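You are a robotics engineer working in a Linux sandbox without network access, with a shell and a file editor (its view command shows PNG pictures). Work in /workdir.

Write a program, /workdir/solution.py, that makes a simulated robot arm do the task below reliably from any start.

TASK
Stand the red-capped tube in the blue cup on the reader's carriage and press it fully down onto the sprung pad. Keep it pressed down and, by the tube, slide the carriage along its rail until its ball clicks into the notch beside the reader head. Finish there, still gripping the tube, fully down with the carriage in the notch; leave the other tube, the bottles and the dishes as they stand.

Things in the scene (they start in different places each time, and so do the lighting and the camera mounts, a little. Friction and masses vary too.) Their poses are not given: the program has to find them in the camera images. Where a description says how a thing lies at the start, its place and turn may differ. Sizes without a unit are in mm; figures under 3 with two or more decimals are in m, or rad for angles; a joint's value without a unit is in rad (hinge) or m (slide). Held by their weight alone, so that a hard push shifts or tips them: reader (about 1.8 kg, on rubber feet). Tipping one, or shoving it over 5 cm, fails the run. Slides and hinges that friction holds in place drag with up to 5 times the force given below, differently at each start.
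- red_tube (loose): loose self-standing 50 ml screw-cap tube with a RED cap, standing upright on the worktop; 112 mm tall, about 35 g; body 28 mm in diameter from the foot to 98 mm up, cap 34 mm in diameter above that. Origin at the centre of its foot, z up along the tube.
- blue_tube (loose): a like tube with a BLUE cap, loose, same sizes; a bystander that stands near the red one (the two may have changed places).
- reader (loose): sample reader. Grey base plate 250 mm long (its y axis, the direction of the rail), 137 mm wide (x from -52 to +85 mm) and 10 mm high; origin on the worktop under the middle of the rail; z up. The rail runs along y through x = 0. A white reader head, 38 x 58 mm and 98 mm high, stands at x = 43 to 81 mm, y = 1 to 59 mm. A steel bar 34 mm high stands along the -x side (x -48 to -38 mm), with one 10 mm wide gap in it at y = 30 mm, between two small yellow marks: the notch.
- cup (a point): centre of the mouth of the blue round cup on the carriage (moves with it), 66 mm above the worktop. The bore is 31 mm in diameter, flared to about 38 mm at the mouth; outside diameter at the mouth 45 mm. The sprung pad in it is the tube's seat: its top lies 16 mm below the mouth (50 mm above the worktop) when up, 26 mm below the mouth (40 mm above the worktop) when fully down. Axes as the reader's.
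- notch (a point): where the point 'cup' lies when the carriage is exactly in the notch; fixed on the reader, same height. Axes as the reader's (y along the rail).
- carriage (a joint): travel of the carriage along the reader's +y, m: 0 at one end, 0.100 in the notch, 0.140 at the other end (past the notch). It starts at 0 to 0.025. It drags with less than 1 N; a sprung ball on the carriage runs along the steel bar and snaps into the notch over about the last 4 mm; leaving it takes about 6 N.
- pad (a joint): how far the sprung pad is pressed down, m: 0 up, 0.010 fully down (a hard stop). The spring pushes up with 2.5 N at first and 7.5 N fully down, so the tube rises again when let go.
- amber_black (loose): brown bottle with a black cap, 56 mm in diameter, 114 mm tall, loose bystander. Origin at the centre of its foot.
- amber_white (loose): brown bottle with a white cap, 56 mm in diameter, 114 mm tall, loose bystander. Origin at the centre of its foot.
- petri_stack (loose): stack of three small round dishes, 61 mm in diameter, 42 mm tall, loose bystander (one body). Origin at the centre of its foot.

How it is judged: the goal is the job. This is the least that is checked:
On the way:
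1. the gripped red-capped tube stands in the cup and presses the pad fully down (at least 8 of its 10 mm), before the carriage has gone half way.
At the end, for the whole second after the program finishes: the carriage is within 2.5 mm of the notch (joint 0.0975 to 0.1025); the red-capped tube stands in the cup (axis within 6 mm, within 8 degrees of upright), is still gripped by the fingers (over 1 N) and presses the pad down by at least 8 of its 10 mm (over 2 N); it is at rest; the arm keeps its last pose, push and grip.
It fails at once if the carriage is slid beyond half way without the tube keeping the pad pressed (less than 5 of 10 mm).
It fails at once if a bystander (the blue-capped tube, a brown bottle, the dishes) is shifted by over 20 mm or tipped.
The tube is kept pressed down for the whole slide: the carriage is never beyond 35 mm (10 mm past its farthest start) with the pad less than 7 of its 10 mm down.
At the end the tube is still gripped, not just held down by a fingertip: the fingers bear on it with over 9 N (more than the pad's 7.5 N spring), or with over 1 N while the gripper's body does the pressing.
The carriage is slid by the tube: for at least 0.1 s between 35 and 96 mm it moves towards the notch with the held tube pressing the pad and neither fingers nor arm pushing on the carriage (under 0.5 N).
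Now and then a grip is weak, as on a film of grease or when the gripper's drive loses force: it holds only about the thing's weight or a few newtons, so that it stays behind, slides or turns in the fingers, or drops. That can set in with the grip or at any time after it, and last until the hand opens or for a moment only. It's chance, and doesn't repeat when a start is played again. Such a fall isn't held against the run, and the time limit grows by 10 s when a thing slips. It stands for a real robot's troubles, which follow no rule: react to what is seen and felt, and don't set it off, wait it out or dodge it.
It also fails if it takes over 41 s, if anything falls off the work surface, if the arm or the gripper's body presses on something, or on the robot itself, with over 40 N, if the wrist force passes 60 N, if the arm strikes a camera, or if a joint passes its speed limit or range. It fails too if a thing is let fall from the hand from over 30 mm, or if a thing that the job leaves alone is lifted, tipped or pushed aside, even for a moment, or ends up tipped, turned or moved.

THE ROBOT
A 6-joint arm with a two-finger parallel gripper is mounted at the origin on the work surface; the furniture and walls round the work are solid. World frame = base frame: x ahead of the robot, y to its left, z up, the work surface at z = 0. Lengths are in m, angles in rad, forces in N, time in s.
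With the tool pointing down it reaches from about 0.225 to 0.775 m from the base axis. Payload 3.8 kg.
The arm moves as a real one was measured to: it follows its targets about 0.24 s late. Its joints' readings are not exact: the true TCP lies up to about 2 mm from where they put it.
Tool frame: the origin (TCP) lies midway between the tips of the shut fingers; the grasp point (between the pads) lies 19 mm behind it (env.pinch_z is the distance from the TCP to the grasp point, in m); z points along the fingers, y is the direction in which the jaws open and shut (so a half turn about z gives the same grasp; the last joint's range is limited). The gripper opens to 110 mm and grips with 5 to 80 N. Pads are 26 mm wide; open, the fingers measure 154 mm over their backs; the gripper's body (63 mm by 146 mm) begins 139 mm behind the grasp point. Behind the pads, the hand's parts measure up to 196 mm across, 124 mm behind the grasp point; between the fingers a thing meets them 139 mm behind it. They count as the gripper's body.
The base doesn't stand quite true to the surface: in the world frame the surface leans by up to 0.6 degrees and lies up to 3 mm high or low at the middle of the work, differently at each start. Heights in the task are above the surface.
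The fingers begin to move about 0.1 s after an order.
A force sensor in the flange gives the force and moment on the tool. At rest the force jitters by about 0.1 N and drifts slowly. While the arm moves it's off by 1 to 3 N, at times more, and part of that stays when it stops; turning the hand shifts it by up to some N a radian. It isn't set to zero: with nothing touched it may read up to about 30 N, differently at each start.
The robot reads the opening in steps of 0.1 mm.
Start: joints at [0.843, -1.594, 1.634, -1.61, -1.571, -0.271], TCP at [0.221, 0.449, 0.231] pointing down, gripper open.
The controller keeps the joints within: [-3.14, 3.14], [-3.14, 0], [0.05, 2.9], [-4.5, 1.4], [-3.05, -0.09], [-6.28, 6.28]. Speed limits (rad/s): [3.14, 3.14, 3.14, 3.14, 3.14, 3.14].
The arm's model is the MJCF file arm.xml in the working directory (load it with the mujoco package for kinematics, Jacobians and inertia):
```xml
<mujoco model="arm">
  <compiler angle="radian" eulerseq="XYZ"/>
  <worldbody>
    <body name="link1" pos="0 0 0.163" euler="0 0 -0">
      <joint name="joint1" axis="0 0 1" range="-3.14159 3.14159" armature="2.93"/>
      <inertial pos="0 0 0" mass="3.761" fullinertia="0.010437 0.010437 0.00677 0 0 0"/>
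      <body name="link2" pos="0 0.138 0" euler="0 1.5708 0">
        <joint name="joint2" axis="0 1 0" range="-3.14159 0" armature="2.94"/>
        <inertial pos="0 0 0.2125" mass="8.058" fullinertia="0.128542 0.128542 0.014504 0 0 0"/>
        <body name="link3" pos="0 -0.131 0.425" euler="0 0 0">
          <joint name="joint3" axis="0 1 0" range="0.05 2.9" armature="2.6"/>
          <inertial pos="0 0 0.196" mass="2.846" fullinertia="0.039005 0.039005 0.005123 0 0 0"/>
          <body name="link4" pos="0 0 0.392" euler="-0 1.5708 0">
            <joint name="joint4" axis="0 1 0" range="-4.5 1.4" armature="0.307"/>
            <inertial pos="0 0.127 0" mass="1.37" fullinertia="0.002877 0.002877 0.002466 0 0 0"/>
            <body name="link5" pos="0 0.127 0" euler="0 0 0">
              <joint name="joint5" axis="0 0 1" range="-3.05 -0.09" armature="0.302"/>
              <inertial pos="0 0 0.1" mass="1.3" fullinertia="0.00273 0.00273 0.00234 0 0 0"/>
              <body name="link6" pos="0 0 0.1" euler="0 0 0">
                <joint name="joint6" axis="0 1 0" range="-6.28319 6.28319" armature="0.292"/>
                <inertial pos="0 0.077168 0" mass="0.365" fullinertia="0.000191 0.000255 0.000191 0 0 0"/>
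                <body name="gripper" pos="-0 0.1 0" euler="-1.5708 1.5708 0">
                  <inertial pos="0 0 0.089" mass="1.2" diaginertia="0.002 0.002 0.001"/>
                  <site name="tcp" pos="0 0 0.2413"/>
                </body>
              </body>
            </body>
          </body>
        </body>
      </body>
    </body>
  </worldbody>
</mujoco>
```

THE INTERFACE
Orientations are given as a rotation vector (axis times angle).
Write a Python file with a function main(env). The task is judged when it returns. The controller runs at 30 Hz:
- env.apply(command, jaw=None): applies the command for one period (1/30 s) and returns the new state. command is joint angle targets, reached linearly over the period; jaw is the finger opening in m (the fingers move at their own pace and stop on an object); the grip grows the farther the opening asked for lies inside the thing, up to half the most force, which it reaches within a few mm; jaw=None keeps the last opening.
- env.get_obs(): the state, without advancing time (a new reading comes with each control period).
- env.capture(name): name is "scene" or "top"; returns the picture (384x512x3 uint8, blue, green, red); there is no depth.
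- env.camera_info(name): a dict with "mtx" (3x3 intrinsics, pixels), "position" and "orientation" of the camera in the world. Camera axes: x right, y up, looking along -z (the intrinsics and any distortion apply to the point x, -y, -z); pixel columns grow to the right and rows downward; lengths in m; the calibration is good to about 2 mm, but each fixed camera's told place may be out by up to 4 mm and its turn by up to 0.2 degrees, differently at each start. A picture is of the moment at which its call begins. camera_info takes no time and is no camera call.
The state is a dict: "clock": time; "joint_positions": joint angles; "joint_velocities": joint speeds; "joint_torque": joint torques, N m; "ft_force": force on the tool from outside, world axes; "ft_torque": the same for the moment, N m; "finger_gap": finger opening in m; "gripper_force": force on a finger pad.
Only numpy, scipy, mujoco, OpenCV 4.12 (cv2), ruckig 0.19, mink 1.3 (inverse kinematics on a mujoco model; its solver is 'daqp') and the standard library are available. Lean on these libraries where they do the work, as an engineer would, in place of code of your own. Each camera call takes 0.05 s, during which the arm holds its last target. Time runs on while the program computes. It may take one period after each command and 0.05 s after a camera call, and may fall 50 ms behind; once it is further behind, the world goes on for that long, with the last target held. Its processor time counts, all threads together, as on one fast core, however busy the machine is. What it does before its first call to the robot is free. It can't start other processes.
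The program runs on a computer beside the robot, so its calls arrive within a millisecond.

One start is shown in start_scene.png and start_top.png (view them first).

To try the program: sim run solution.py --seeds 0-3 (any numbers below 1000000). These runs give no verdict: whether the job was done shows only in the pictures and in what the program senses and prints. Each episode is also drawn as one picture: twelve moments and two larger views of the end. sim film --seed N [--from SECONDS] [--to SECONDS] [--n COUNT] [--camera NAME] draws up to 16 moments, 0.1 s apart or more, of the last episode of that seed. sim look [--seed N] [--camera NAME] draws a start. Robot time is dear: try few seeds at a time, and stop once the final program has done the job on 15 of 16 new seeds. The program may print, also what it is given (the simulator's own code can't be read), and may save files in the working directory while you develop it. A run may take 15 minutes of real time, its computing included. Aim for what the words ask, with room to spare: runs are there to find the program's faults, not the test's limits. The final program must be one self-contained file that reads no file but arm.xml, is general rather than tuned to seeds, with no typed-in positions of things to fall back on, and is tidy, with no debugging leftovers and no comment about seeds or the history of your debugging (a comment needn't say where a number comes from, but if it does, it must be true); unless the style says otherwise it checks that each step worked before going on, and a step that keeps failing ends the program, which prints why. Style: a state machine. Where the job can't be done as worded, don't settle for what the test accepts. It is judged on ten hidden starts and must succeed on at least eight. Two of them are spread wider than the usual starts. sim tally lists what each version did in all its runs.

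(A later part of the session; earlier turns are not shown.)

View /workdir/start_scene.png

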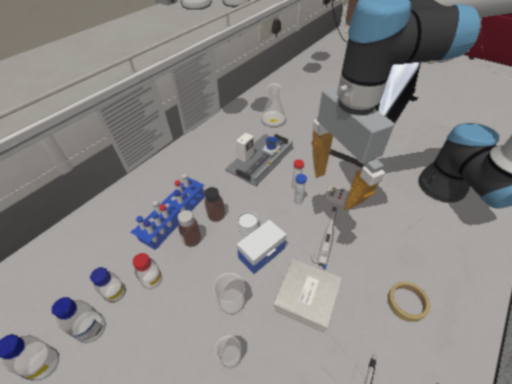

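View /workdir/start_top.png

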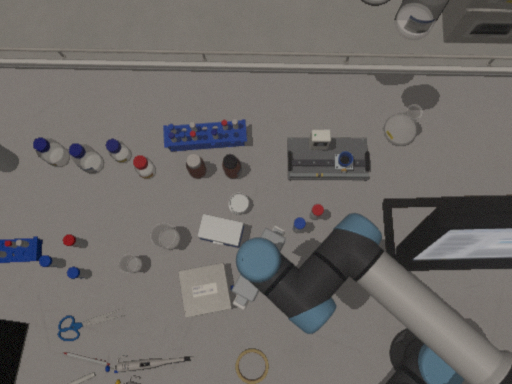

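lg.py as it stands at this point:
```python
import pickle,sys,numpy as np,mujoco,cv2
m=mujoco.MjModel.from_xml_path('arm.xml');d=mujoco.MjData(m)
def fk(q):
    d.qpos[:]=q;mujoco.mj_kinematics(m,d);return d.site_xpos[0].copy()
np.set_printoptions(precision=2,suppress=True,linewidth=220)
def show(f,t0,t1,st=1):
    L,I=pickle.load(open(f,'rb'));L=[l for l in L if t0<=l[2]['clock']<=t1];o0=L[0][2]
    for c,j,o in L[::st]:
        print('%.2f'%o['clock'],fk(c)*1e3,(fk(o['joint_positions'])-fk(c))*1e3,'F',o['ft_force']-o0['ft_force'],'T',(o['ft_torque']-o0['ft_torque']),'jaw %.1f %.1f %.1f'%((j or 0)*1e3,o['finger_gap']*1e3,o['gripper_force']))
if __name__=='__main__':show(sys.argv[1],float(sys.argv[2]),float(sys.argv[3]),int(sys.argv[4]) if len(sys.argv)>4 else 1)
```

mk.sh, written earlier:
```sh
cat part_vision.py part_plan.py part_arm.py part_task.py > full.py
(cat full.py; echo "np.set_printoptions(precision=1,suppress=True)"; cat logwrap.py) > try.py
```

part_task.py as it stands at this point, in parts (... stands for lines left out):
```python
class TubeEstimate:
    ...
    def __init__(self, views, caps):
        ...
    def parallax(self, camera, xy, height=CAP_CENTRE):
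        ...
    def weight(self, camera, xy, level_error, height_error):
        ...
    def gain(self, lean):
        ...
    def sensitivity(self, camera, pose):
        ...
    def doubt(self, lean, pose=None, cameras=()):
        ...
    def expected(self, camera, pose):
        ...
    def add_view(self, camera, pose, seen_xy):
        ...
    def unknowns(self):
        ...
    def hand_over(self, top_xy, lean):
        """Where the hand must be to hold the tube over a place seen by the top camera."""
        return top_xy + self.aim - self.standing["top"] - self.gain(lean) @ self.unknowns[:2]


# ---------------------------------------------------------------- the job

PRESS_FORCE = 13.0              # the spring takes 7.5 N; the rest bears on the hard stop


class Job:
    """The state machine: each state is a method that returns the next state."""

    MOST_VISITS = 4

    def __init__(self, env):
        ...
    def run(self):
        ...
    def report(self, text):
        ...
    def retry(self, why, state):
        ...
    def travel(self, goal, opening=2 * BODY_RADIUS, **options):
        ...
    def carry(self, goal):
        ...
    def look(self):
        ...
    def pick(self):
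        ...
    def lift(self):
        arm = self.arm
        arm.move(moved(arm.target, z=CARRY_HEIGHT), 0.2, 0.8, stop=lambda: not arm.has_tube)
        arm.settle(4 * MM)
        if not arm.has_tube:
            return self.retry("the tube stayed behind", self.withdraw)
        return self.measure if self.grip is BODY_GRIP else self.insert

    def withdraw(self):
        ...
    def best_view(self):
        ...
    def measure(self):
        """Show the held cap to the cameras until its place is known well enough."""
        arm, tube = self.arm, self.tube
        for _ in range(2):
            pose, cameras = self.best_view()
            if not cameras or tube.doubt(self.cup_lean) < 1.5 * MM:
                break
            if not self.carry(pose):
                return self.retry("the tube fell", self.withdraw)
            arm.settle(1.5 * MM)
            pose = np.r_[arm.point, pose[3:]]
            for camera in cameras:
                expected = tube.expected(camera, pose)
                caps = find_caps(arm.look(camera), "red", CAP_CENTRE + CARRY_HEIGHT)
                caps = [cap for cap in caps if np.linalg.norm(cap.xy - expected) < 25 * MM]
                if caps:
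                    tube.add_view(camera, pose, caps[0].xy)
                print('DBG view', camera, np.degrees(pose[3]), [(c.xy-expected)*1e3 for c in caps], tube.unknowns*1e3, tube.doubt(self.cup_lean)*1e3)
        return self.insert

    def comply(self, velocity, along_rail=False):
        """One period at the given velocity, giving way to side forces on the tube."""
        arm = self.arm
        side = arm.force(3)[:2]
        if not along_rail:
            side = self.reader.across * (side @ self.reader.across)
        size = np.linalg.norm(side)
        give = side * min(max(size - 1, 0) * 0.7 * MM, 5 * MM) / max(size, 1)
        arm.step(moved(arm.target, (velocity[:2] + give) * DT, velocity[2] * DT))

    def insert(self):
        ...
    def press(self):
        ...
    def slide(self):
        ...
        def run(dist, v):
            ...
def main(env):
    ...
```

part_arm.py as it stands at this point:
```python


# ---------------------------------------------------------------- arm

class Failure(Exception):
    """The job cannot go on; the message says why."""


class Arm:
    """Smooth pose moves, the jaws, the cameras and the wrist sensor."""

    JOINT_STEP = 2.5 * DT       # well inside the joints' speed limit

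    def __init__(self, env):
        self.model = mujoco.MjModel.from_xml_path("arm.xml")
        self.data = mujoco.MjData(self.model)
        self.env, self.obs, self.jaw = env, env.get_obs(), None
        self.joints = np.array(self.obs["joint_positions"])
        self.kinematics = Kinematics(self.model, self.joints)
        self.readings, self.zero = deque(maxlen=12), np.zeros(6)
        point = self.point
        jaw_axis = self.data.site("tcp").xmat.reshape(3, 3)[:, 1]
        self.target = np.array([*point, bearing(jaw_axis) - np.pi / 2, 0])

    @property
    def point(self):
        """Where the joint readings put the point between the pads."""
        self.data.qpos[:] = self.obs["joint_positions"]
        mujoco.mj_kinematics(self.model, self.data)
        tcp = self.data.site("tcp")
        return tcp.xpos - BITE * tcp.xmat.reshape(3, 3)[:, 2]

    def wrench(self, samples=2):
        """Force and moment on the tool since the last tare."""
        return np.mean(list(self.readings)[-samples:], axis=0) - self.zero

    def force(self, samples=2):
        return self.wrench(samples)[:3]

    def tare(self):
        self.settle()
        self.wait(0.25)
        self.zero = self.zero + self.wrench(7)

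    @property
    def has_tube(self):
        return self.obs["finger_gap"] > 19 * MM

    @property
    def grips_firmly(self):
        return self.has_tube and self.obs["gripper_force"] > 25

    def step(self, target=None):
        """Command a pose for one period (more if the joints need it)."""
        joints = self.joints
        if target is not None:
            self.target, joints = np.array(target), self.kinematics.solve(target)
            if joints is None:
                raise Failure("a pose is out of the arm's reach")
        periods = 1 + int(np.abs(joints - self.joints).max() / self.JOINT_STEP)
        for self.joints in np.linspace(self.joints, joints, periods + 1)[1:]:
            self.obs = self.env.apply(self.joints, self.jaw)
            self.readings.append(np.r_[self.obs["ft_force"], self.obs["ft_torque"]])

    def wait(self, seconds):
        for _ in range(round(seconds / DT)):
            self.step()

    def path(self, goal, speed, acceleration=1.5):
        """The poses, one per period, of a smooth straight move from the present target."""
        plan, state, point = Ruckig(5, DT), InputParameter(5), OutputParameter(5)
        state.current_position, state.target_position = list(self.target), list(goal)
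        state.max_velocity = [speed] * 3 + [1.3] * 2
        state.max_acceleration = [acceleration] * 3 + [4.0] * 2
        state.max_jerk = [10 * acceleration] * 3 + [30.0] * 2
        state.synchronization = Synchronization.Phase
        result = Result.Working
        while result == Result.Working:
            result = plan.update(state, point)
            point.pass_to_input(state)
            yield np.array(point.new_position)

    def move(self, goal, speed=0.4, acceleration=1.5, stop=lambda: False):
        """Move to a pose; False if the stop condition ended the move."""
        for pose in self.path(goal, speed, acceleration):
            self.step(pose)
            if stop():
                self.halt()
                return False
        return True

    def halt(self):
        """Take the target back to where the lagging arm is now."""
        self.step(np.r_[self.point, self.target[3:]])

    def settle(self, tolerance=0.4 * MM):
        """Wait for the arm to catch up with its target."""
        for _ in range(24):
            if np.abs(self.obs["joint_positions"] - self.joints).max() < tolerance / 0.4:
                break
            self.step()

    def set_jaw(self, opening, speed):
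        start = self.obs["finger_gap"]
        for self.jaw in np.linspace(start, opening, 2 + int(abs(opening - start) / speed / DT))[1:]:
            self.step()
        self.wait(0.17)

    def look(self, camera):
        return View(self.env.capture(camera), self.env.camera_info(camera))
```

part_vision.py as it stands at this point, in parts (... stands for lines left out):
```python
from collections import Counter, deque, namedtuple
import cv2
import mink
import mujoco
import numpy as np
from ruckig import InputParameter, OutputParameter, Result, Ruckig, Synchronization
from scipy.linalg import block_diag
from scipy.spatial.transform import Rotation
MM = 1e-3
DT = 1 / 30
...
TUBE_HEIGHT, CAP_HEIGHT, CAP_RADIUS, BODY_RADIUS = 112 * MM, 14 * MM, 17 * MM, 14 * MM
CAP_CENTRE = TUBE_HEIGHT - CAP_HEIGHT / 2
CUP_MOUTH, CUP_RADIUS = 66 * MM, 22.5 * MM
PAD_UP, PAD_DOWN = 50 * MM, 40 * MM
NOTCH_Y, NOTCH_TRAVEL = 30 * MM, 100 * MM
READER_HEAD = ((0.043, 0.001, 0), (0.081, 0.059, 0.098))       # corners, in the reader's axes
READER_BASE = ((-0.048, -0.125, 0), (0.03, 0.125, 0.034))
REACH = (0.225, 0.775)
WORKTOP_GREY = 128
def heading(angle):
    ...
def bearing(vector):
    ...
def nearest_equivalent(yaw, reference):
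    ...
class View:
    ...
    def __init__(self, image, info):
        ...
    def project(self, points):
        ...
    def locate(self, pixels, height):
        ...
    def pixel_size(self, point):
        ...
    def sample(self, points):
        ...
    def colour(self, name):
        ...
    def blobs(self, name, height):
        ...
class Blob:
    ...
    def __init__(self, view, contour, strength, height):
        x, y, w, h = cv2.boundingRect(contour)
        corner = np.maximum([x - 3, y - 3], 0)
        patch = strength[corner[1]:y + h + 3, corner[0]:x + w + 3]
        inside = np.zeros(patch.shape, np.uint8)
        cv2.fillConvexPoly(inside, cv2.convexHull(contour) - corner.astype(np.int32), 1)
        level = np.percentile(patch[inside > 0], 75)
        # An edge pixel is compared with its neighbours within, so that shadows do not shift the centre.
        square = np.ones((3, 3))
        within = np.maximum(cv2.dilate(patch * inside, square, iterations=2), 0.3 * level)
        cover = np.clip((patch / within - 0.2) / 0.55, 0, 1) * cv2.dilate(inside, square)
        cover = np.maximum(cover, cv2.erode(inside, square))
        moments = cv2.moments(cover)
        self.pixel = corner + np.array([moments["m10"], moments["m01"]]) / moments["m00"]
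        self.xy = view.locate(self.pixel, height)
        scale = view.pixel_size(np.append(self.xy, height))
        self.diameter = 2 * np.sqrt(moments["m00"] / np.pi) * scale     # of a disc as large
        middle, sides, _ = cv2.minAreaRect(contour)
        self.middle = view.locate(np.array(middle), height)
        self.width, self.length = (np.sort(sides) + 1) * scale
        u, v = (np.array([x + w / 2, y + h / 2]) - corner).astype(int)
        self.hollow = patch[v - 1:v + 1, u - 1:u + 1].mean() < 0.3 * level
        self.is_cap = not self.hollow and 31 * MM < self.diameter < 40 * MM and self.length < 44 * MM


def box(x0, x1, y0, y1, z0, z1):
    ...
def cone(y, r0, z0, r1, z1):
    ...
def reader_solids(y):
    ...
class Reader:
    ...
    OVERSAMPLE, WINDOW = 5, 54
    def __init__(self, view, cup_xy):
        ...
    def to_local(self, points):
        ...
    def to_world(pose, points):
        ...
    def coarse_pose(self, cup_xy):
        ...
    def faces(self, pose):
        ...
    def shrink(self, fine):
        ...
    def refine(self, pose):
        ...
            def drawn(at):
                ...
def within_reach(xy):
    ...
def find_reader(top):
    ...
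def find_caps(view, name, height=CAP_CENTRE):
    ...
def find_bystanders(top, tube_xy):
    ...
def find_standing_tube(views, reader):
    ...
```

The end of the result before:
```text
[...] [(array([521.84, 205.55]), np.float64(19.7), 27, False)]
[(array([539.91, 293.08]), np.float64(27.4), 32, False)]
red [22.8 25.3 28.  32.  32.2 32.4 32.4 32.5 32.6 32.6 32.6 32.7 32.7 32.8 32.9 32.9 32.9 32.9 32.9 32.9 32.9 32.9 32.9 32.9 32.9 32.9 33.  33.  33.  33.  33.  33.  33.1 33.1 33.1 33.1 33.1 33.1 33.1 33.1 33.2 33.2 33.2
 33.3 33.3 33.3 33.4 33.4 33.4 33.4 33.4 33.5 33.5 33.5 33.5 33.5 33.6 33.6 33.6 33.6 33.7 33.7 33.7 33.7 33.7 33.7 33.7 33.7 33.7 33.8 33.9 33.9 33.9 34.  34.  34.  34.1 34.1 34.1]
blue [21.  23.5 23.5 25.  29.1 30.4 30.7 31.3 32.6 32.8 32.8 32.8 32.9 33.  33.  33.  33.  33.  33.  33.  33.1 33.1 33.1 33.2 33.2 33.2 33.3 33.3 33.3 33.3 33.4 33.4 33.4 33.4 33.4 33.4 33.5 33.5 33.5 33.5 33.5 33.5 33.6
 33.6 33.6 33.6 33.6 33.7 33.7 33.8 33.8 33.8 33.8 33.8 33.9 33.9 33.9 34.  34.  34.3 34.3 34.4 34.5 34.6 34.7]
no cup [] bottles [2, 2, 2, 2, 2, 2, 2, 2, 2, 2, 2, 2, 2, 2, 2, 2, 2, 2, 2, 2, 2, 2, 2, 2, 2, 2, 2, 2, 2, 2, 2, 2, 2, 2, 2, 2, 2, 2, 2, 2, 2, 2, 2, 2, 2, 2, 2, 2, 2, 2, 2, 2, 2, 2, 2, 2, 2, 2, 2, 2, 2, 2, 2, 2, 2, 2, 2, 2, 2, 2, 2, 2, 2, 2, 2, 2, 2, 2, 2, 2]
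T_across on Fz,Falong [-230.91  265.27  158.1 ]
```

```bash
cd /workdir; sed -i 's/31 \* MM < self.diameter < 40/28.5 * MM < self.diameter < 38/' part_vision.py; python - <<'E'
s=open('/workdir/part_task.py').read()
s=s.replace('''PRESS_FORCE = 13.0              # the spring takes 7.5 N; the rest bears on the hard stop
''','''PRESS_FORCE = 14.0              # the spring takes 7.5 N; the rest bears on the hard stop
PRESSED, LET_UP = 11.5, 8.5     # above the one the pad is on its stop, below the other maybe not
RUN_UP = 11 * MM                # the slow approach to the notch starts this far before it
''')
s=s.replace('''find_caps(arm.look(camera), "red", CAP_CENTRE + CARRY_HEIGHT)''','''find_caps(arm.look(camera), "red", pose[2] + CAP_CENTRE - BODY_GRIP.height)''')
s=s.replace('''        return self.insert

    def comply''','''        return self.carry_over

    def comply''').replace("return self.measure if self.grip is BODY_GRIP else self.insert","return self.measure if self.grip is BODY_GRIP else self.carry_over")
i=s.index("    def comply");j=s.index("def main")
s=s[:i]+'''    def carry_over(self):
        self.cup_xy = self.tube.hand_over(self.reader.cup, self.cup_lean)
        if not self.carry(holding(self.cup_xy, CARRY_HEIGHT, self.cup_lean, self.grip)):
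            return self.retry("the tube fell", self.withdraw)
        return self.insert

    def comply(self, along=0.0, down=0.0, free_along=False):
        """One period at the given speeds along the rail and down, giving way to side forces."""
        arm, reader = self.arm, self.reader
        side = arm.force(3)[:2]
        if not free_along:
            side = reader.across * (side @ reader.across)
        size = np.linalg.norm(side)
        give = side / max(size, 1) * np.clip(0.7 * MM * (size - 1), 0, 5 * MM)
        arm.step(moved(arm.target, (along * reader.rail + give) * DT, -down * DT))

    def insert(self):
        """Lower the tube into the cup; if it lands on the rim, aim away from the contact."""
        arm = self.arm
        hover = holding(self.cup_xy, CUP_MOUTH + 6 * MM + max(self.tube.unknowns[2], 0),
                        self.cup_lean, self.grip)
        arm.move(np.r_[hover[:2], arm.target[2:]], 0.05)
        arm.move(hover, 0.15, 0.8)
        arm.tare()
        while arm.target[2] - self.grip.height > PAD_UP - 1 * MM:
            self.comply(down=14 * MM, free_along=True)
            if arm.force()[2] > 7:
                if arm.point[2] - self.grip.height < PAD_UP + 3 * MM:
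                    break
                arm.halt()
                arm.wait(0.1)
                contact = arm.contact_offset(self.grip.height)
                print('DBG rim', contact*1e3, (arm.point[2]-self.grip.height)*1e3, arm.wrench(4)*[1,1,1,1e3,1e3,1e3])
                self.cup_xy = arm.point[:2] - 4.5 * MM * heading(bearing(contact))
                arm.move(np.r_[arm.target[:2], hover[2:]], 0.05)
                return self.retry("the tube landed on the rim", self.insert)
        if not arm.has_tube:
            return self.retry("the tube fell", self.withdraw)
        return self.press if self.grip is BODY_GRIP else self.regrip

    def regrip(self):
        """Let the pad up, leave the tube standing in the cup and take it afresh by its body."""
        arm = self.arm
        while arm.force(3)[2] > 2 and arm.target[2] < PAD_UP + self.grip.height:
            self.comply(down=-14 * MM)
        arm.halt()
        arm.wait(0.1)
        arm.set_jaw(46 * MM if self.grip is BODY_GRIP else OPEN, 0.1)
        self.grip = BODY_GRIP
        grasp = holding(arm.target[:2], PAD_UP, self.slide_lean, BODY_GRIP)
        arm.move(np.r_[arm.target[:3], grasp[3:]])
        arm.move(grasp, 0.1, 0.8)
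        arm.tare()
        arm.set_jaw(SHUT, 0.07)
        if not arm.has_tube:
            return self.retry("the tube is not in the cup", self.withdraw)
        return self.press

    def sinking(self, gain, fastest):
        """The downward speed that brings the push to PRESS_FORCE, short of the lowest height."""
        speed = np.clip(gain * (PRESS_FORCE - self.arm.force()[2]), -3 * MM, fastest)
        return min(speed, max(self.arm.target[2] - self.lowest, 0) / DT)

    def bear_down(self, free_along):
        """Push down until the push is firm: the (height, force) pairs met, or None if it never is."""
        arm, profile, patience = self.arm, [], 12
        while patience and arm.grips_firmly:
            self.comply(down=self.sinking(0.65 * MM, 8 * MM), free_along=free_along)
            profile.append((arm.point[2], arm.force(1)[2]))
            if arm.force(8)[2] > PRESSED:
                return np.array(profile)
            patience -= arm.target[2] < self.lowest + 0.1 * MM or len(profile) > 120
        return None

    def press(self):
        """Press the pad down to its stop, and check that it was the spring that gave way."""
        self.lowest = PAD_DOWN + BODY_GRIP.height - 6 * MM      # keeps the fingers off the cup
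        profile = self.bear_down(free_along=True)
        if profile is None:
            return self.retry("the tube slips in the fingers", self.regrip)
        above_stop = profile[:, 0] - profile[-1, 0]
        spring = profile[(above_stop > 1 * MM) & (above_stop < 4 * MM), 1]
        print('DBG stop', (profile[-1,0]-BODY_GRIP.height)*1e3, spring.mean() if len(spring) else None, self.arm.obs['finger_gap'])
        if len(spring) == 0 or spring.mean() < 4.5:
            return self.retry("the tube stopped before the spring was pressed", self.regrip)
        self.lowest = self.arm.target[2] - 3.5 * MM
        return self.slide

    def short_of_notch(self):
        """How far the commanded pose is from the notch, going by the cameras."""
        return self.reader.to_notch - (self.arm.target[:2] - self.cup_xy) @ self.reader.rail

    def advance(self, speed):
        """One period along the rail with the pad held down; False if the push is lost for good."""
        arm = self.arm
        self.comply(speed, self.sinking(0.35 * MM, 3 * MM))
        if arm.grips_firmly and arm.force()[2] > LET_UP:
            return True
        arm.step(moved(arm.target, -speed * LAG * self.reader.rail))
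        return self.bear_down(free_along=False) is not None

    def slide(self):
        """Slide the carriage to just before the notch."""
        speed = 0.0
        while abs(left := self.short_of_notch() - RUN_UP) > 0.3 * MM:
            speed = min(speed + 0.15 * DT, 35 * MM, 5 * MM + 4 * abs(left))
            if not self.advance(np.sign(left) * speed):
                return self.retry("the tube slips in the fingers", self.regrip)
            if abs(self.arm.force(3)[:2] @ self.reader.rail) > 16:
                self.arm.step(moved(self.arm.target, -np.sign(left) * speed * LAG * self.reader.rail))
                return self.retry("the carriage is held back", self.slide)
        return self.click

    def click(self):
        """Creep on until the ball has pulled the carriage forward and begins to hold it back."""
        arm, speed = self.arm, 5.5 * MM
        least, most = np.inf, -np.inf           # the drag before the notch, the pull into it
        while self.short_of_notch() > -12 * MM:
            if not self.advance(speed):
                return self.retry("the tube slips in the fingers", self.regrip)
            pull = arm.force(3)[:2] @ self.reader.rail
            if most - pull > 5:
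                print('DBG click', self.short_of_notch()*1e3+speed*LAG*1e3, least, most, pull)
                arm.step(moved(arm.target, -(speed * LAG + 0.5 * MM) * self.reader.rail))
                return self.hold
            least = min(least, pull)
            if pull > least + 2.5:
                most = max(most, pull)
        return self.retry("no click was felt", self.slide)

    def hold(self):
        """Let the push steady, and finish if the tube is still gripped and down."""
        for _ in range(18):
            if not self.advance(0.0):
                return self.retry("the tube slips in the fingers", self.regrip)
        self.report(f"done: in the notch, pressing with {self.arm.force(6)[2]:.1f} N")
        print('DBG final', self.arm.force(6)[:2] @ self.reader.rail, self.arm.force(6)[:2] @ self.reader.across)
        return None


'''+s[j:]
open('/workdir/part_task.py','w').write(s)
s=open('/workdir/part_arm.py').read()
s=s.replace('''    def tare(self):''','''    def contact_offset(self, depth):
        """Where a contact that far below the point between the pads lies beside it (x, y)."""
        wrench, point = self.wrench(4), self.point
        lever = point - [0, 0, depth] - self.data.body("link6").xpos    # moments are about this
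        moment = wrench[3:] - np.cross(lever, wrench[:3])
        return np.array([-moment[1], moment[0]]) / max(wrench[2], 1)

    def tare(self):''')
s=s.replace('''class Failure''','''LAG = 0.24                      # of the arm behind its targets


class Failure''')
open('/workdir/part_arm.py','w').write(s)
E
sh mk.sh; sim run try.py --seeds 0,1,3,11 2>&1 || sim run try.py --seeds 0-1
```

```text
seed 0: ran (20.32 s, 0.33 s of it while the program computed)
  peaks (forces smoothed over 0.04 s; joint_speed as a share of its limit): {'wrist_N': 17.92, 'joint_speed': 0.3}
  printed:
      0.0 s  look
    DBG [530.1 184.8] 79.51703635166099 75.89986298830182 {'top': array([386.4, 183.5]), 'scene': array([378.9, 181.6])} [382.7 182.3] Grip(height=0.057, tilt=np.float64(0.7853981633974483)) [90.9 90.9]
      0.9 s  pick
      5.1 s  lift
      6.3 s  measure
    DBG view top 55.89986298830182 [array([-0.8, -0.4])] [ 0.9 -0.  -0.7] 1.150485884156572
      7.6 s  carry_over
      8.7 s  insert
     11.8 s  press
    DBG stop 39.47486706564595 6.0063708395815905 0.025619999999999997
     13.7 s  slide
     15.9 s  click
    DBG click -0.9353882485371323 -1.955362356864636 2.7899199865288504 -2.2313615213671882
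     18.4 s  hold
     19.0 s  done: in the notch, pressing with 13.7 N
    DBG final -0.29442770014465874 0.5014629620883961
    LOG data/r_22616346908.pkl
seed 1: ran (26.44 s, 0.46 s of it while the program computed)
  peaks (forces smoothed over 0.04 s; joint_speed as a share of its limit): {'wrist_N': 15.2, 'joint_speed': 0.53}
  printed:
      0.0 s  look
    DBG [449.4 299.8] 93.37315855833373 127.68372836364941 {'top': array([361.8, 245.3]), 'scene': array([365.6, 243.7])} [363.4 245.3] Grip(height=0.057, tilt=np.float64(0.7853981633974483)) [142.7 142.7]
      0.9 s  pick
      5.4 s  lift
      6.6 s  measure
    DBG view top 142.6837283636494 [array([0.7, 1.1])] [-0.5 -1.2  0.2] 0.5846153069268327
      7.5 s  carry_over
      8.1 s  insert
     11.2 s  press
     14.0 s    the tube slips in the fingers
     14.0 s  regrip
     17.0 s  press
    DBG stop 39.25261438637487 6.864290821975224 0.024359999999999996
     19.3 s  slide
     21.9 s  click
    DBG click -1.6811477372002273 -4.189344798251647 0.5379826354250264 -4.537790696413607
     24.5 s  hold
     25.1 s  done: in the notch, pressing with 14.0 N
    DBG final -3.4353425297543034 0.22507587235722182
    LOG data/r_22633044765.pkl
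seed 3: ran (22.88 s, 0.42 s of it while the program computed)
  peaks (forces smoothed over 0.04 s; joint_speed as a share of its limit): {'wrist_N': 17.4, 'joint_speed': 0.29}
  printed:
      0.0 s  look
    DBG [557.1 153. ] 97.11268942569305 103.14653677060578 {'top': array([426.7, 277.4]), 'scene': array([427.8, 281.3])} [427.7 278.5] Grip(height=0.105, tilt=np.float64(0.7853981633974483)) [113.1 113.1]
      0.9 s  pick
      5.3 s  lift
      6.5 s  carry_over
      7.4 s  insert
     10.5 s  regrip
     13.3 s  press
    DBG stop 39.39197009157151 5.679925074085336 0.025619999999999997
     15.5 s  slide
     18.2 s  click
    DBG click -2.4072201601549623 -4.39305217401676 1.149114097284624 -3.8876540910968673
     21.0 s  hold
     21.6 s  done: in the notch, pressing with 14.3 N
    DBG final -2.3885251229704885 0.7404051093604452
    LOG data/r_22626842632.pkl
seed 11: ran (21.11 s, 0.49 s of it while the program computed)
  peaks (forces smoothed over 0.04 s; joint_speed as a share of its limit): {'wrist_N': 20.08, 'joint_speed': 0.33}
  printed:
      0.0 s  look
    DBG [482.3 189.4] 94.24969332335992 63.078564955681394 {'top': array([365.8, 313.1]), 'scene': array([368.2, 315.2])} [367.1 313.9] Grip(height=0.057, tilt=np.float64(0.7853981633974483)) [118.1  78.1]
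      0.9 s  pick
      5.2 s  lift
      6.4 s  measure
    DBG view top 64.0785649556814 [array([-4.7,  0.5])] [ 2.2 -4.1  1.4] 0.6983475643185851
      8.0 s  carry_over
      8.9 s  insert
     12.1 s  press
    DBG stop 40.48523847596719 5.504357201328062 0.025619999999999997
     13.8 s  slide
     16.5 s  click
    DBG click -2.4333965881325765 -2.7475594045544307 2.72304360991616 -2.346122128797004
     19.2 s  hold
     19.8 s  done: in the notch, pressing with 13.7 N
    DBG final 0.28751246934649816 0.33976035136413163
    LOG data/r_22618769589.pkl
seed 0 drawn, picture: /workdir/pics/film_9_0.png
seed 1 drawn, picture: /workdir/pics/film_9_1.png
seed 3 drawn, picture: /workdir/pics/film_9_3.png
seed 11 drawn, picture: /workdir/pics/film_9_11.png
4 run
```

View /workdir/pics/film_9_3.png

```bash
cd /workdir; python pl.py data/r_22633044765.pkl 9.3 127.7; python lg.py data/r_22633044765.pkl 9 17.2 4
```

View /workdir/z.png

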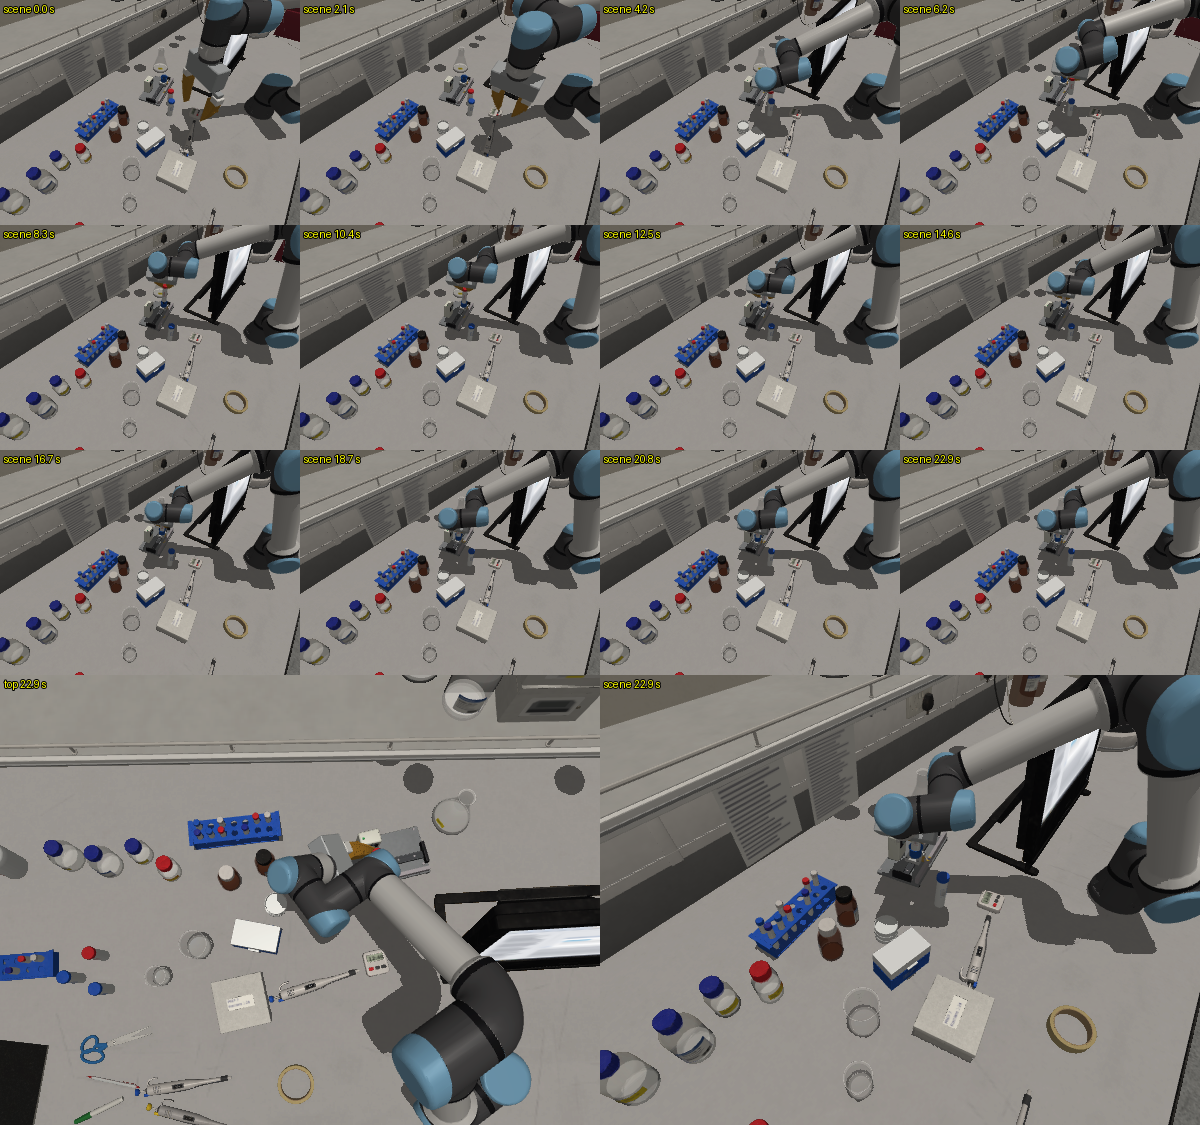

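```text
9.01 [459.85 291.5  117.18] [-0.01  0.02  3.44] F [0. 0. 0.] T [0. 0. 0.] jaw 14.0 25.6 40.0
9.14 [459.85 291.5  117.18] [-0.04 -0.01  1.12] F [ 0.48 -0.11  1.32] T [-0.02 -0.03  0.  ] jaw 14.0 25.6 40.0
9.28 [459.85 291.5  117.18] [-0.03 -0.01  0.34] F [0.22 0.03 1.09] T [-0.02 -0.03  0.  ] jaw 14.0 25.6 40.0
9.41 [459.85 291.5  117.18] [-0.03 -0.    0.08] F [0.3  0.17 1.61] T [-0.03 -0.04  0.  ] jaw 14.0 25.6 40.0
9.54 [459.85 291.5  117.18] [-0.03 -0.   -0.01] F [0.49 0.06 1.08] T [-0.03 -0.04  0.  ] jaw 14.0 25.6 40.0
9.68 [459.85 291.5  115.78] [-0.02 -0.    1.32] F [0.55 0.24 1.38] T [-0.03 -0.05  0.01] jaw 14.0 25.6 40.0
9.81 [459.85 291.5  113.92] [-0.02  0.01  2.48] F [ 0.03 -0.29  1.81] T [-0.04 -0.06 -0.01] jaw 14.0 25.6 40.0
9.94 [459.85 291.5  112.05] [-0.02  0.01  2.93] F [-0.43 -0.01  0.98] T [-0.03 -0.05 -0.01] jaw 14.0 25.6 40.0
10.07 [459.85 291.5  110.18] [-0.03  0.    3.09] F [ 0.42 -0.32  1.29] T [-0.03 -0.04 -0.  ] jaw 14.0 25.6 40.0
10.21 [459.85 291.5  108.32] [-0.03  0.    3.15] F [ 0.66 -0.24  1.57] T [-0.02 -0.04 -0.  ] jaw 14.0 25.6 40.0
10.34 [459.85 291.5  106.45] [-0.02 -0.    3.17] F [ 0.86 -0.3   1.14] T [-0.03 -0.04  0.  ] jaw 14.0 25.6 40.0
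10.47 [459.85 291.5  104.58] [-0.03 -0.    3.17] F [0.78 0.05 1.26] T [-0.04 -0.04  0.01] jaw 14.0 25.6 40.0
10.61 [459.85 291.5  102.72] [-0.02 -0.    3.17] F [1.01 0.3  0.81] T [-0.03 -0.03  0.02] jaw 14.0 25.6 40.0
10.74 [459.85 291.5  100.85] [-0.02  0.01  3.18] F [ 0.93 -0.1   1.16] T [-0.03 -0.04  0.01] jaw 14.0 25.6 40.0
10.88 [459.85 291.5   98.98] [-0.02 -0.01  3.17] F [0.76 0.26 1.25] T [-0.04 -0.03  0.01] jaw 14.0 25.6 40.0
11.01 [459.85 291.5   97.12] [-0.03  0.    3.17] F [ 0.42 -0.03  0.89] T [-0.03 -0.04  0.02] jaw 14.0 25.6 40.0
11.14 [459.85 291.5   95.25] [-0.02 -0.    3.17] F [0.73 0.22 0.55] T [-0.02 -0.03  0.  ] jaw 14.0 25.6 40.0
11.28 [459.85 291.5   93.58] [-0.02 -0.01  2.98] F [ 0.13 -0.06  0.87] T [-0.03 -0.04 -0.  ] jaw 14.0 25.6 40.0
11.41 [459.85 291.5   92.52] [-0.03 -0.    2.29] F [ 0.81 -0.18  0.55] T [-0.03 -0.04  0.  ] jaw 14.0 25.6 40.0
11.54 [459.85 291.5   91.46] [ 0.07 -0.02  2.18] F [-0.88 -0.48  3.86] T [-0.48 -0.19 -0.21] jaw 14.0 25.6 40.0
11.68 [459.84 291.5   90.46] [ 0.09 -0.02  2.07] F [-0.75 -1.03  4.08] T [-0.59 -0.22 -0.26] jaw 14.0 25.6 40.0
11.81 [459.82 291.49  89.49] [ 0.12 -0.01  2.02] F [-1.56 -0.59  4.2 ] T [-0.66 -0.24 -0.31] jaw 14.0 25.6 40.0
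11.94 [459.76 291.46  88.56] [0.2  0.02 1.99] F [-1.43 -1.07  5.15] T [-0.74 -0.28 -0.33] jaw 14.0 25.6 40.0
12.07 [459.69 291.42  87.68] [0.24 0.06 1.95] F [-1.34 -0.78  5.36] T [-0.77 -0.35 -0.31] jaw 14.0 25.6 40.0
12.21 [459.62 291.39  86.83] [0.29 0.08 1.96] F [-1.46 -0.21  6.25] T [-0.78 -0.44 -0.27] jaw 14.0 25.6 40.0
12.34 [459.56 291.38  86.05] [0.32 0.09 1.93] F [-1.23 -0.5   6.5 ] T [-0.78 -0.53 -0.22] jaw 14.0 25.6 40.0
12.47 [459.49 291.37  85.31] [0.37 0.1  1.92] F [-1.57 -0.01  7.51] T [-0.79 -0.63 -0.18] jaw 14.0 25.6 40.0
12.61 [459.42 291.38  84.64] [0.41 0.08 1.86] F [-1.43  0.62  8.1 ] T [-0.84 -0.73 -0.15] jaw 14.0 25.6 40.0
12.74 [459.35 291.41  84.03] [0.44 0.06 1.81] F [-1.63  0.18  8.69] T [-0.87 -0.82 -0.13] jaw 14.0 25.6 40.0
12.88 [459.29 291.43  83.4 ] [0.44 0.09 1.75] F [0.52 1.72 5.54] T [-0.32 -0.89  0.27] jaw 14.0 24.4 40.0
13.01 [459.29 291.46  82.55] [0.38 0.09 1.9 ] F [0.52 0.5  6.19] T [-0.43 -1.01  0.25] jaw 14.0 24.2 40.0
13.14 [459.3  291.47  81.76] [0.37 0.1  1.99] F [0.65 1.   6.78] T [-0.48 -1.07  0.24] jaw 14.0 24.2 40.0
13.28 [459.3  291.49  81.02] [0.39 0.1  2.  ] F [0.4  0.94 6.68] T [-0.56 -1.1   0.21] jaw 14.0 24.2 40.0
13.41 [459.31 291.5   80.28] [0.39 0.1  2.01] F [0.41 0.5  6.91] T [-0.62 -1.14  0.2 ] jaw 14.0 24.2 40.0
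13.54 [459.31 291.51  79.58] [0.41 0.11 2.  ] F [0.57 1.03 7.62] T [-0.69 -1.15  0.17] jaw 14.0 24.4 40.0
13.68 [459.31 291.51  78.98] [0.42 0.11 1.9 ] F [0.35 0.67 7.8 ] T [-0.74 -1.18  0.14] jaw 14.0 24.4 40.0
13.81 [459.31 291.52  78.98] [0.44 0.11 1.32] F [0.52 0.89 7.36] T [-0.79 -1.2   0.12] jaw 14.0 24.4 40.0
13.94 [459.31 291.53  78.98] [0.45 0.11 1.01] F [0.24 1.06 7.34] T [-0.82 -1.21  0.1 ] jaw 14.0 24.4 40.0
14.07 [459.31 291.53  79.45] [0.45 0.11 0.44] F [0.25 1.42 7.83] T [-0.83 -1.2   0.09] jaw 14.0 24.4 40.0
14.21 [459.31 291.53  81.31] [ 0.43  0.09 -1.21] F [0.3  1.16 7.65] T [-0.81 -1.19  0.12] jaw 14.0 24.4 40.0
14.34 [459.31 291.53  83.18] [ 0.42  0.1  -2.02] F [-0.19  1.06  6.98] T [-0.73 -1.14  0.12] jaw 14.0 24.4 40.0
14.47 [459.31 291.53  85.05] [ 0.4   0.12 -2.36] F [0.09 1.39 5.23] T [-0.57 -1.09  0.2 ] jaw 14.0 24.4 40.0
14.61 [459.32 291.54  86.91] [ 0.36  0.13 -2.53] F [0.87 1.56 4.74] T [-0.39 -1.05  0.3 ] jaw 14.0 24.4 40.0
14.74 [459.37 291.58  88.78] [ 0.29  0.11 -2.64] F [1.22 0.92 4.29] T [-0.27 -0.98  0.35] jaw 14.0 24.4 40.0
14.88 [459.62 291.68  87.44] [0.   0.   0.45] F [1.53 1.15 3.  ] T [-0.19 -0.83  0.31] jaw 14.0 24.4 40.0
15.01 [459.62 291.68  87.44] [0.09 0.01 1.07] F [0.65 0.46 2.88] T [-0.26 -0.7   0.19] jaw 27.5 24.4 40.0
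15.14 [459.62 291.68  87.44] [0.13 0.05 0.64] F [ 0.03 -0.09  1.56] T [-0.12 -0.19  0.02] jaw 39.8 28.4 0.4
15.28 [459.62 291.68  87.44] [-0.03 -0.01  0.12] F [-0.32  0.4   0.53] T [-0.07 -0.11 -0.  ] jaw 46.0 39.9 0.0
15.41 [459.62 291.68  87.44] [-0.01 -0.01  0.04] F [ 0.13 -0.03  0.59] T [-0.08 -0.11  0.  ] jaw 46.0 45.6 0.0
15.54 [459.62 291.68  90.14] [-0.01 -0.   -2.65] F [0.14 0.03 0.54] T [-0.07 -0.1   0.  ] jaw 46.0 45.9 0.0
15.68 [459.62 291.68  94.86] [-0.04 -0.04 -5.96] F [-0.28  0.05  0.43] T [-0.05 -0.08  0.  ] jaw 46.0 46.1 0.0
15.81 [459.62 291.68  94.98] [ 0.02  0.02 -2.9 ] F [0.22 0.58 0.28] T [-0.08 -0.12  0.  ] jaw 46.0 46.1 0.0
15.94 [459.62 291.68  94.98] [ 0.03  0.02 -1.06] F [-0.09 -0.01  0.62] T [-0.08 -0.11 -0.01] jaw 46.0 46.1 0.0
16.07 [459.62 291.68  94.98] [ 0.01  0.01 -0.37] F [-0.56 -0.14  0.46] T [-0.07 -0.12 -0.01] jaw 46.0 46.1 0.0
16.21 [459.62 291.68  94.98] [ 0.01  0.   -0.12] F [-0.62 -0.47  0.46] T [-0.07 -0.11 -0.01] jaw 46.0 46.1 0.0
16.34 [459.62 291.68  94.98] [-0.    0.   -0.04] F [-0.42 -0.3   0.54] T [-0.07 -0.11 -0.01] jaw 46.0 46.1 0.0
16.48 [459.62 291.68  94.98] [ 0.    0.   -0.01] F [-0.64 -0.22  0.69] T [-0.07 -0.11 -0.01] jaw 39.2 46.1 0.0
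16.61 [459.62 291.68  94.98] [-0.   -0.   -0.01] F [-0.71 -0.13  0.72] T [-0.07 -0.11 -0.01] jaw 30.0 39.1 0.0
16.74 [459.62 291.68  94.98] [ 0. -0.  0.] F [-0.27 -0.08  0.83] T [-0.06 -0.11 -0.  ] jaw 20.9 30.0 0.0
16.88 [459.62 291.68  94.98] [-0.   -0.01  0.01] F [-0.88 -0.59  0.76] T [-0.14 -0.1  -0.06] jaw 14.0 24.4 40.0
17.01 [459.62 291.68  94.98] [-0.   -0.02  0.01] F [-0.81 -0.42  0.76] T [-0.14 -0.09 -0.06] jaw 14.0 24.4 40.0
17.14 [459.62 291.68  93.91] [ 0.01 -0.02  1.03] F [-0.97 -0.57  1.39] T [-0.29 -0.16 -0.12] jaw 14.0 24.4 40.0
```

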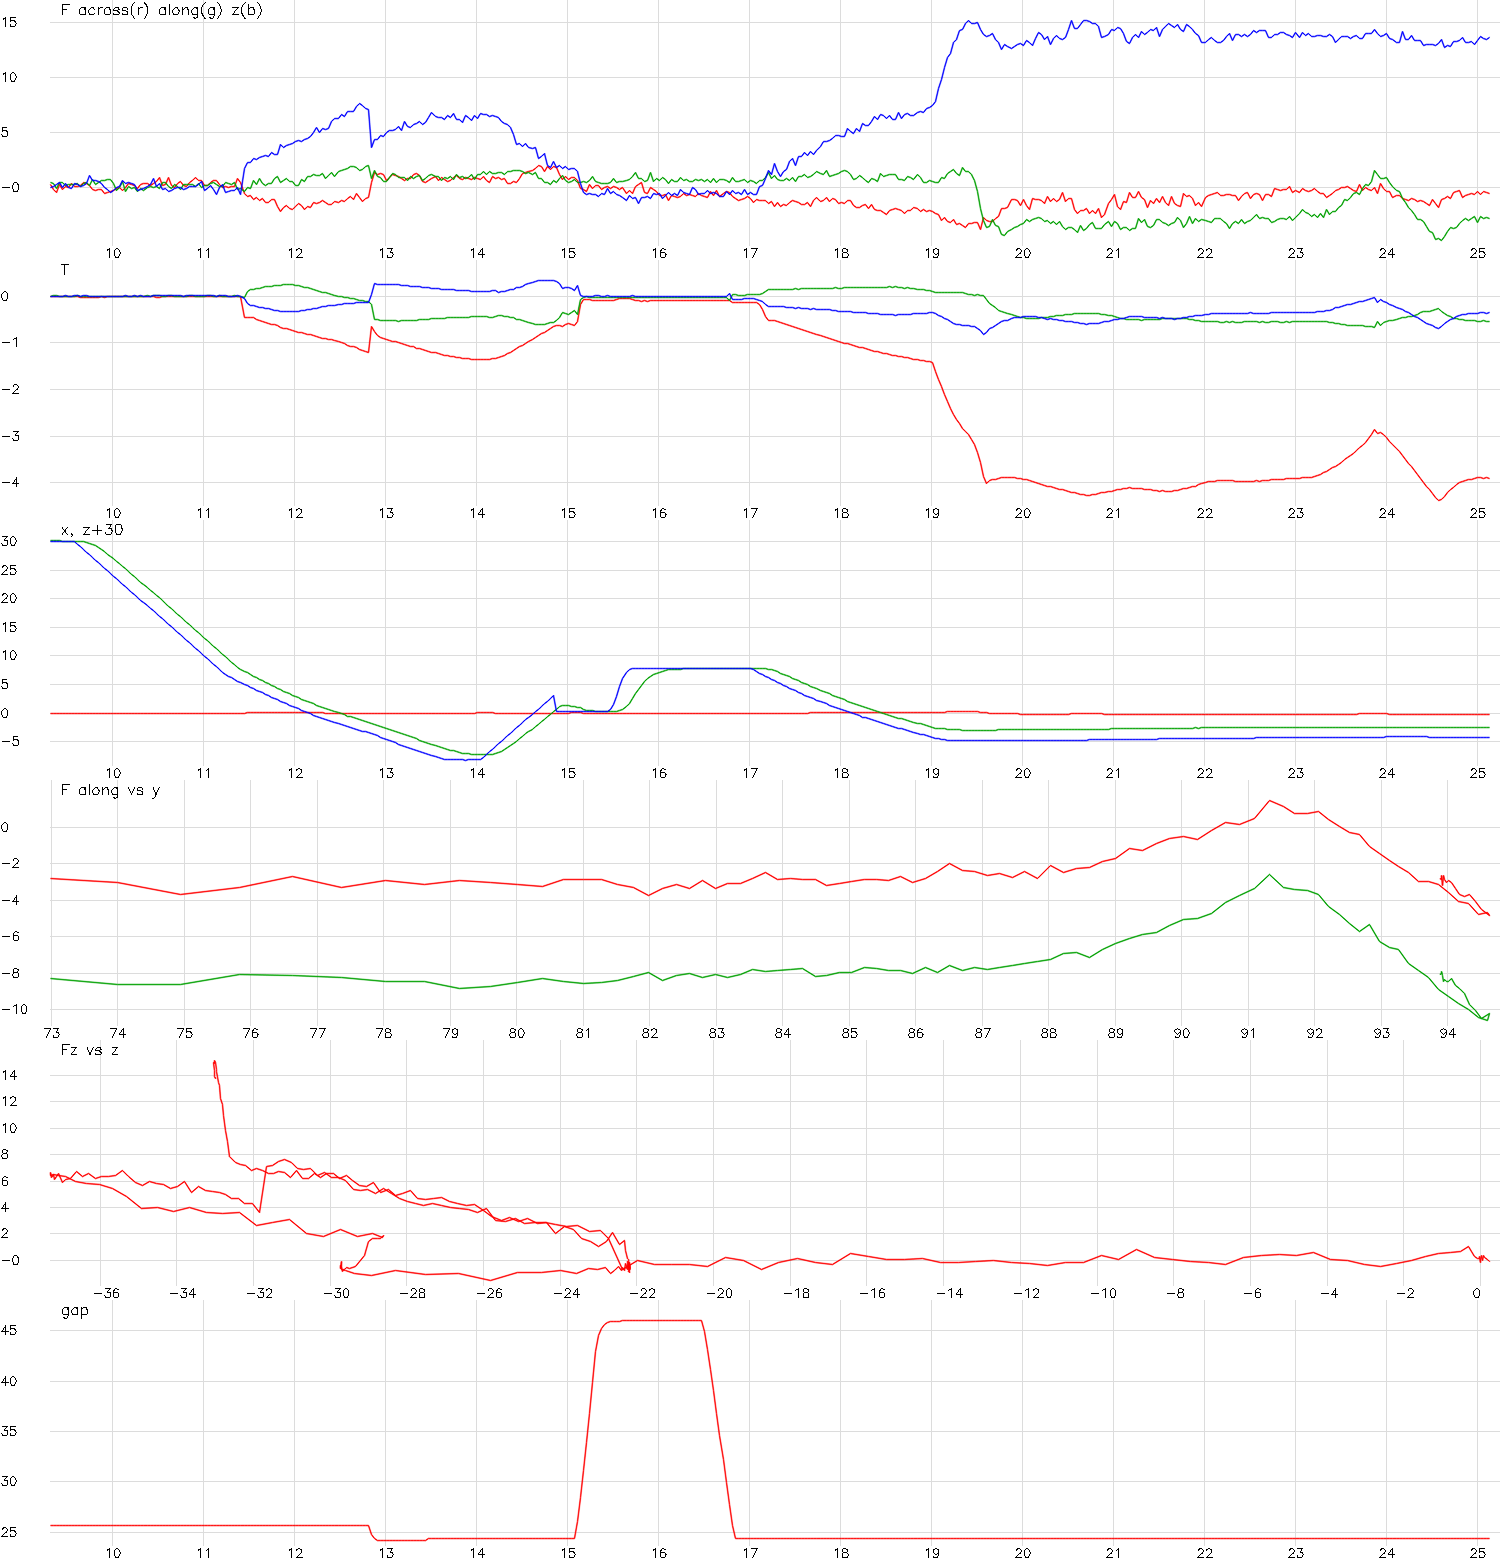

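```bash
cd /workdir; cat > inj_rim.py <<'E'

_ho=TubeEstimate.hand_over
def _bad(s,xy,lean):
    a=(s.aim[0]*1e6)%6.283;print('INJ',heading(a)*8);return _ho(s,xy,lean)+heading(a)*.008
TubeEstimate.hand_over=_bad
E
cat try.py inj_rim.py > try_rim.py; sim run try_rim.py --seeds 4,5,13,22
```

```text
seed 4: ran (25.86 s, 0.38 s of it while the program computed)
  peaks (forces smoothed over 0.04 s; joint_speed as a share of its limit): {'wrist_N': 15.06, 'joint_speed': 0.5}
  printed:
      0.0 s  look
    DBG [521.  278.9] 84.60798145338124 80.13602943534336 {'top': array([384.8, 179.3]), 'scene': array([391.5, 170.2])} [387.  177.9] Grip(height=0.057, tilt=np.float64(0.7853981633974483)) [95.1 95.1]
      0.9 s  pick
      5.1 s  lift
      6.3 s  measure
    DBG view top 123.13602943534336 [array([-4. , -2.9])] [ 1.9  5.  -3.7] 1.4140695309806546
      7.6 s  carry_over
    INJ [ 7.7 -2. ]
      8.7 s  insert
    DBG rim [ 27.7 -21.9] 63.72871284722886 [   -5.2     2.1    14.4 -3019.6   789.6 -1000.3]
     11.3 s    the tube landed on the rim
     11.3 s  insert
    DBG rim [36.5 11.6] 55.6950368711479 [   -7.9    -0.4     7.4 -1728.9  1831.2 -1675.5]
     14.0 s    the tube landed on the rim
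     14.0 s  insert
     16.5 s  press
    DBG stop 38.60724813641415 8.626169506300387 0.025619999999999997
     19.1 s  slide
     21.5 s  click
    DBG click -0.8545199339359981 -3.460422829099175 1.4039441012687386 -3.876270996901837
     24.0 s  hold
     24.6 s  done: in the notch, pressing with 13.8 N
    DBG final -1.022877194765808 -0.5696011526413832
    LOG data/r_22712316123.pkl
seed 5: ran (25.57 s, 0.35 s of it while the program computed)
  peaks (forces smoothed over 0.04 s; joint_speed as a share of its limit): {'wrist_N': 17.45, 'joint_speed': 0.42}
  printed:
      0.0 s  look
    DBG [528.2 252.4] 98.95967173460662 89.5509510968846 {'top': array([474.4, 131. ]), 'scene': array([479.8, 132.2])} [477.  131.8] Grip(height=0.057, tilt=np.float64(0.7853981633974483)) [ 84.6 104.6]
      0.9 s  pick
      5.3 s  lift
      6.5 s  measure
    DBG view top 118.5509510968846 [array([-0.8, -0.1])] [ 0.6  0.4 -0. ] 1.043446694786771
      7.9 s  carry_over
    INJ [ 7.6 -2.5]
      8.8 s  insert
    DBG rim [17.9  8.3] 66.34403470633396 [   -6.4     0.3    17.1 -3584.2   527.9 -1268.1]
     11.3 s    the tube landed on the rim
     11.3 s  insert
    DBG rim [13.9  0.7] 59.89289549686535 [   -8.3     2.      7.8 -1157.   1827.4 -1724.9]
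     13.6 s    the tube landed on the rim
     13.6 s  insert
     16.1 s  press
    DBG stop 40.64030181124122 7.9397633780248995 0.025619999999999997
     18.3 s  slide
     21.1 s  click
    DBG click -1.579609084950003 -3.7494876203491243 1.2367527038179915 -4.188169470338477
     23.7 s  hold
     24.3 s  done: in the notch, pressing with 13.8 N
    DBG final -2.390742908748838 -0.6555077764276491
    LOG data/r_22706211993.pkl
seed 13: ran (21.62 s, 0.44 s of it while the program computed)
  peaks (forces smoothed over 0.04 s; joint_speed as a share of its limit): {'wrist_N': 17.97, 'joint_speed': 0.75}
  printed:
      0.0 s  look
    DBG [494.2 189.4] 98.20783001886747 81.05263051035857 {'top': array([393.7, 281.7]), 'scene': array([389.5, 279.8])} [391.6 280.8] Grip(height=0.057, tilt=np.float64(0.7853981633974483)) [206.1  96.1]
      0.9 s  pick
      6.3 s  lift
      7.6 s  measure
    DBG view top 124.05263051035855 [array([-0.5, -4.9])] [2.  2.5 0.1] 1.2515347386616487
      9.6 s  carry_over
    INJ [1.5 7.9]
     10.6 s  insert
    DBG rim [-1.7  5.8] 64.86818593244628 [   -4.6     0.1    17.6 -3901.5   919.5 -1061.7]
     13.2 s    the tube landed on the rim
     13.2 s  insert
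    DBG rim [-0.1 14.8] 64.68779216257032 [   -4.2    -1.2    15.1 -3569.4   843.8 -1071.1]
     15.1 s    the tube landed on the rim
     15.1 s  insert
    DBG rim [ 3.3 29.4] 57.98766759878245 [   -8.2    -0.6     8.  -1765.4  2124.9 -1949.7]
     17.6 s    the tube landed on the rim
     17.6 s  insert
    DBG rim [ 4.1 50.5] 55.98774430008218 [   -7.5     2.3     7.   -568.2  1940.1 -1667.3]
     20.3 s    the tube landed on the rim
    Giving up: the step 'insert' keeps failing.
    LOG data/r_22701866820.pkl
seed 22: ran (21.78 s, 0.37 s of it while the program computed)
  peaks (forces smoothed over 0.04 s; joint_speed as a share of its limit): {'wrist_N': 14.61, 'joint_speed': 0.63}
  printed:
      0.0 s  look
    DBG [526.9 215. ] 88.82262820045887 80.30508098307193 {'top': array([350.5, 233.3]), 'scene': array([345.4, 237.9])} [348.6 233.9] Grip(height=0.057, tilt=np.float64(0.7853981633974483)) [185.3  95.3]
      0.9 s  pick
      6.1 s  lift
      7.4 s  measure
    DBG view top 123.30508098307195 [array([-1.6, -7.1])] [3.5 3.7 0.1] 1.3593863489562468
      9.1 s  carry_over
    INJ [-4.9 -6.4]
     10.1 s  insert
    DBG rim [215.3 -16.8] 53.463270894547435 [    5.      1.4     0.2   315.3 -1646.9  1332. ]
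     13.7 s    the tube landed on the rim
     13.7 s  insert
    DBG rim [-14.6   6.9] 64.7591652456151 [   -2.6     0.9    15.4 -3152.2   642.8  -635.7]
     15.6 s    the tube landed on the rim
     15.6 s  insert
    DBG rim [43.2 91.7] 53.5479121053765 [   2.9    2.3    1.8  422.5 -948.1  791.9]
     18.5 s    the tube landed on the rim
     18.5 s  insert
    DBG rim [11.8 22.2] 64.54623223287476 [   -2.8     0.7    12.7 -2412.5   363.8  -519.8]
     20.5 s    the tube landed on the rim
    Giving up: the step 'insert' keeps failing.
    LOG data/r_22701207844.pkl
seed 4 drawn, picture: /workdir/pics/film_13_4.png
seed 5 drawn, picture: /workdir/pics/film_13_5.png
seed 13 drawn, picture: /workdir/pics/film_13_13.png
seed 22 drawn, picture: /workdir/pics/film_13_22.png
4 run
```

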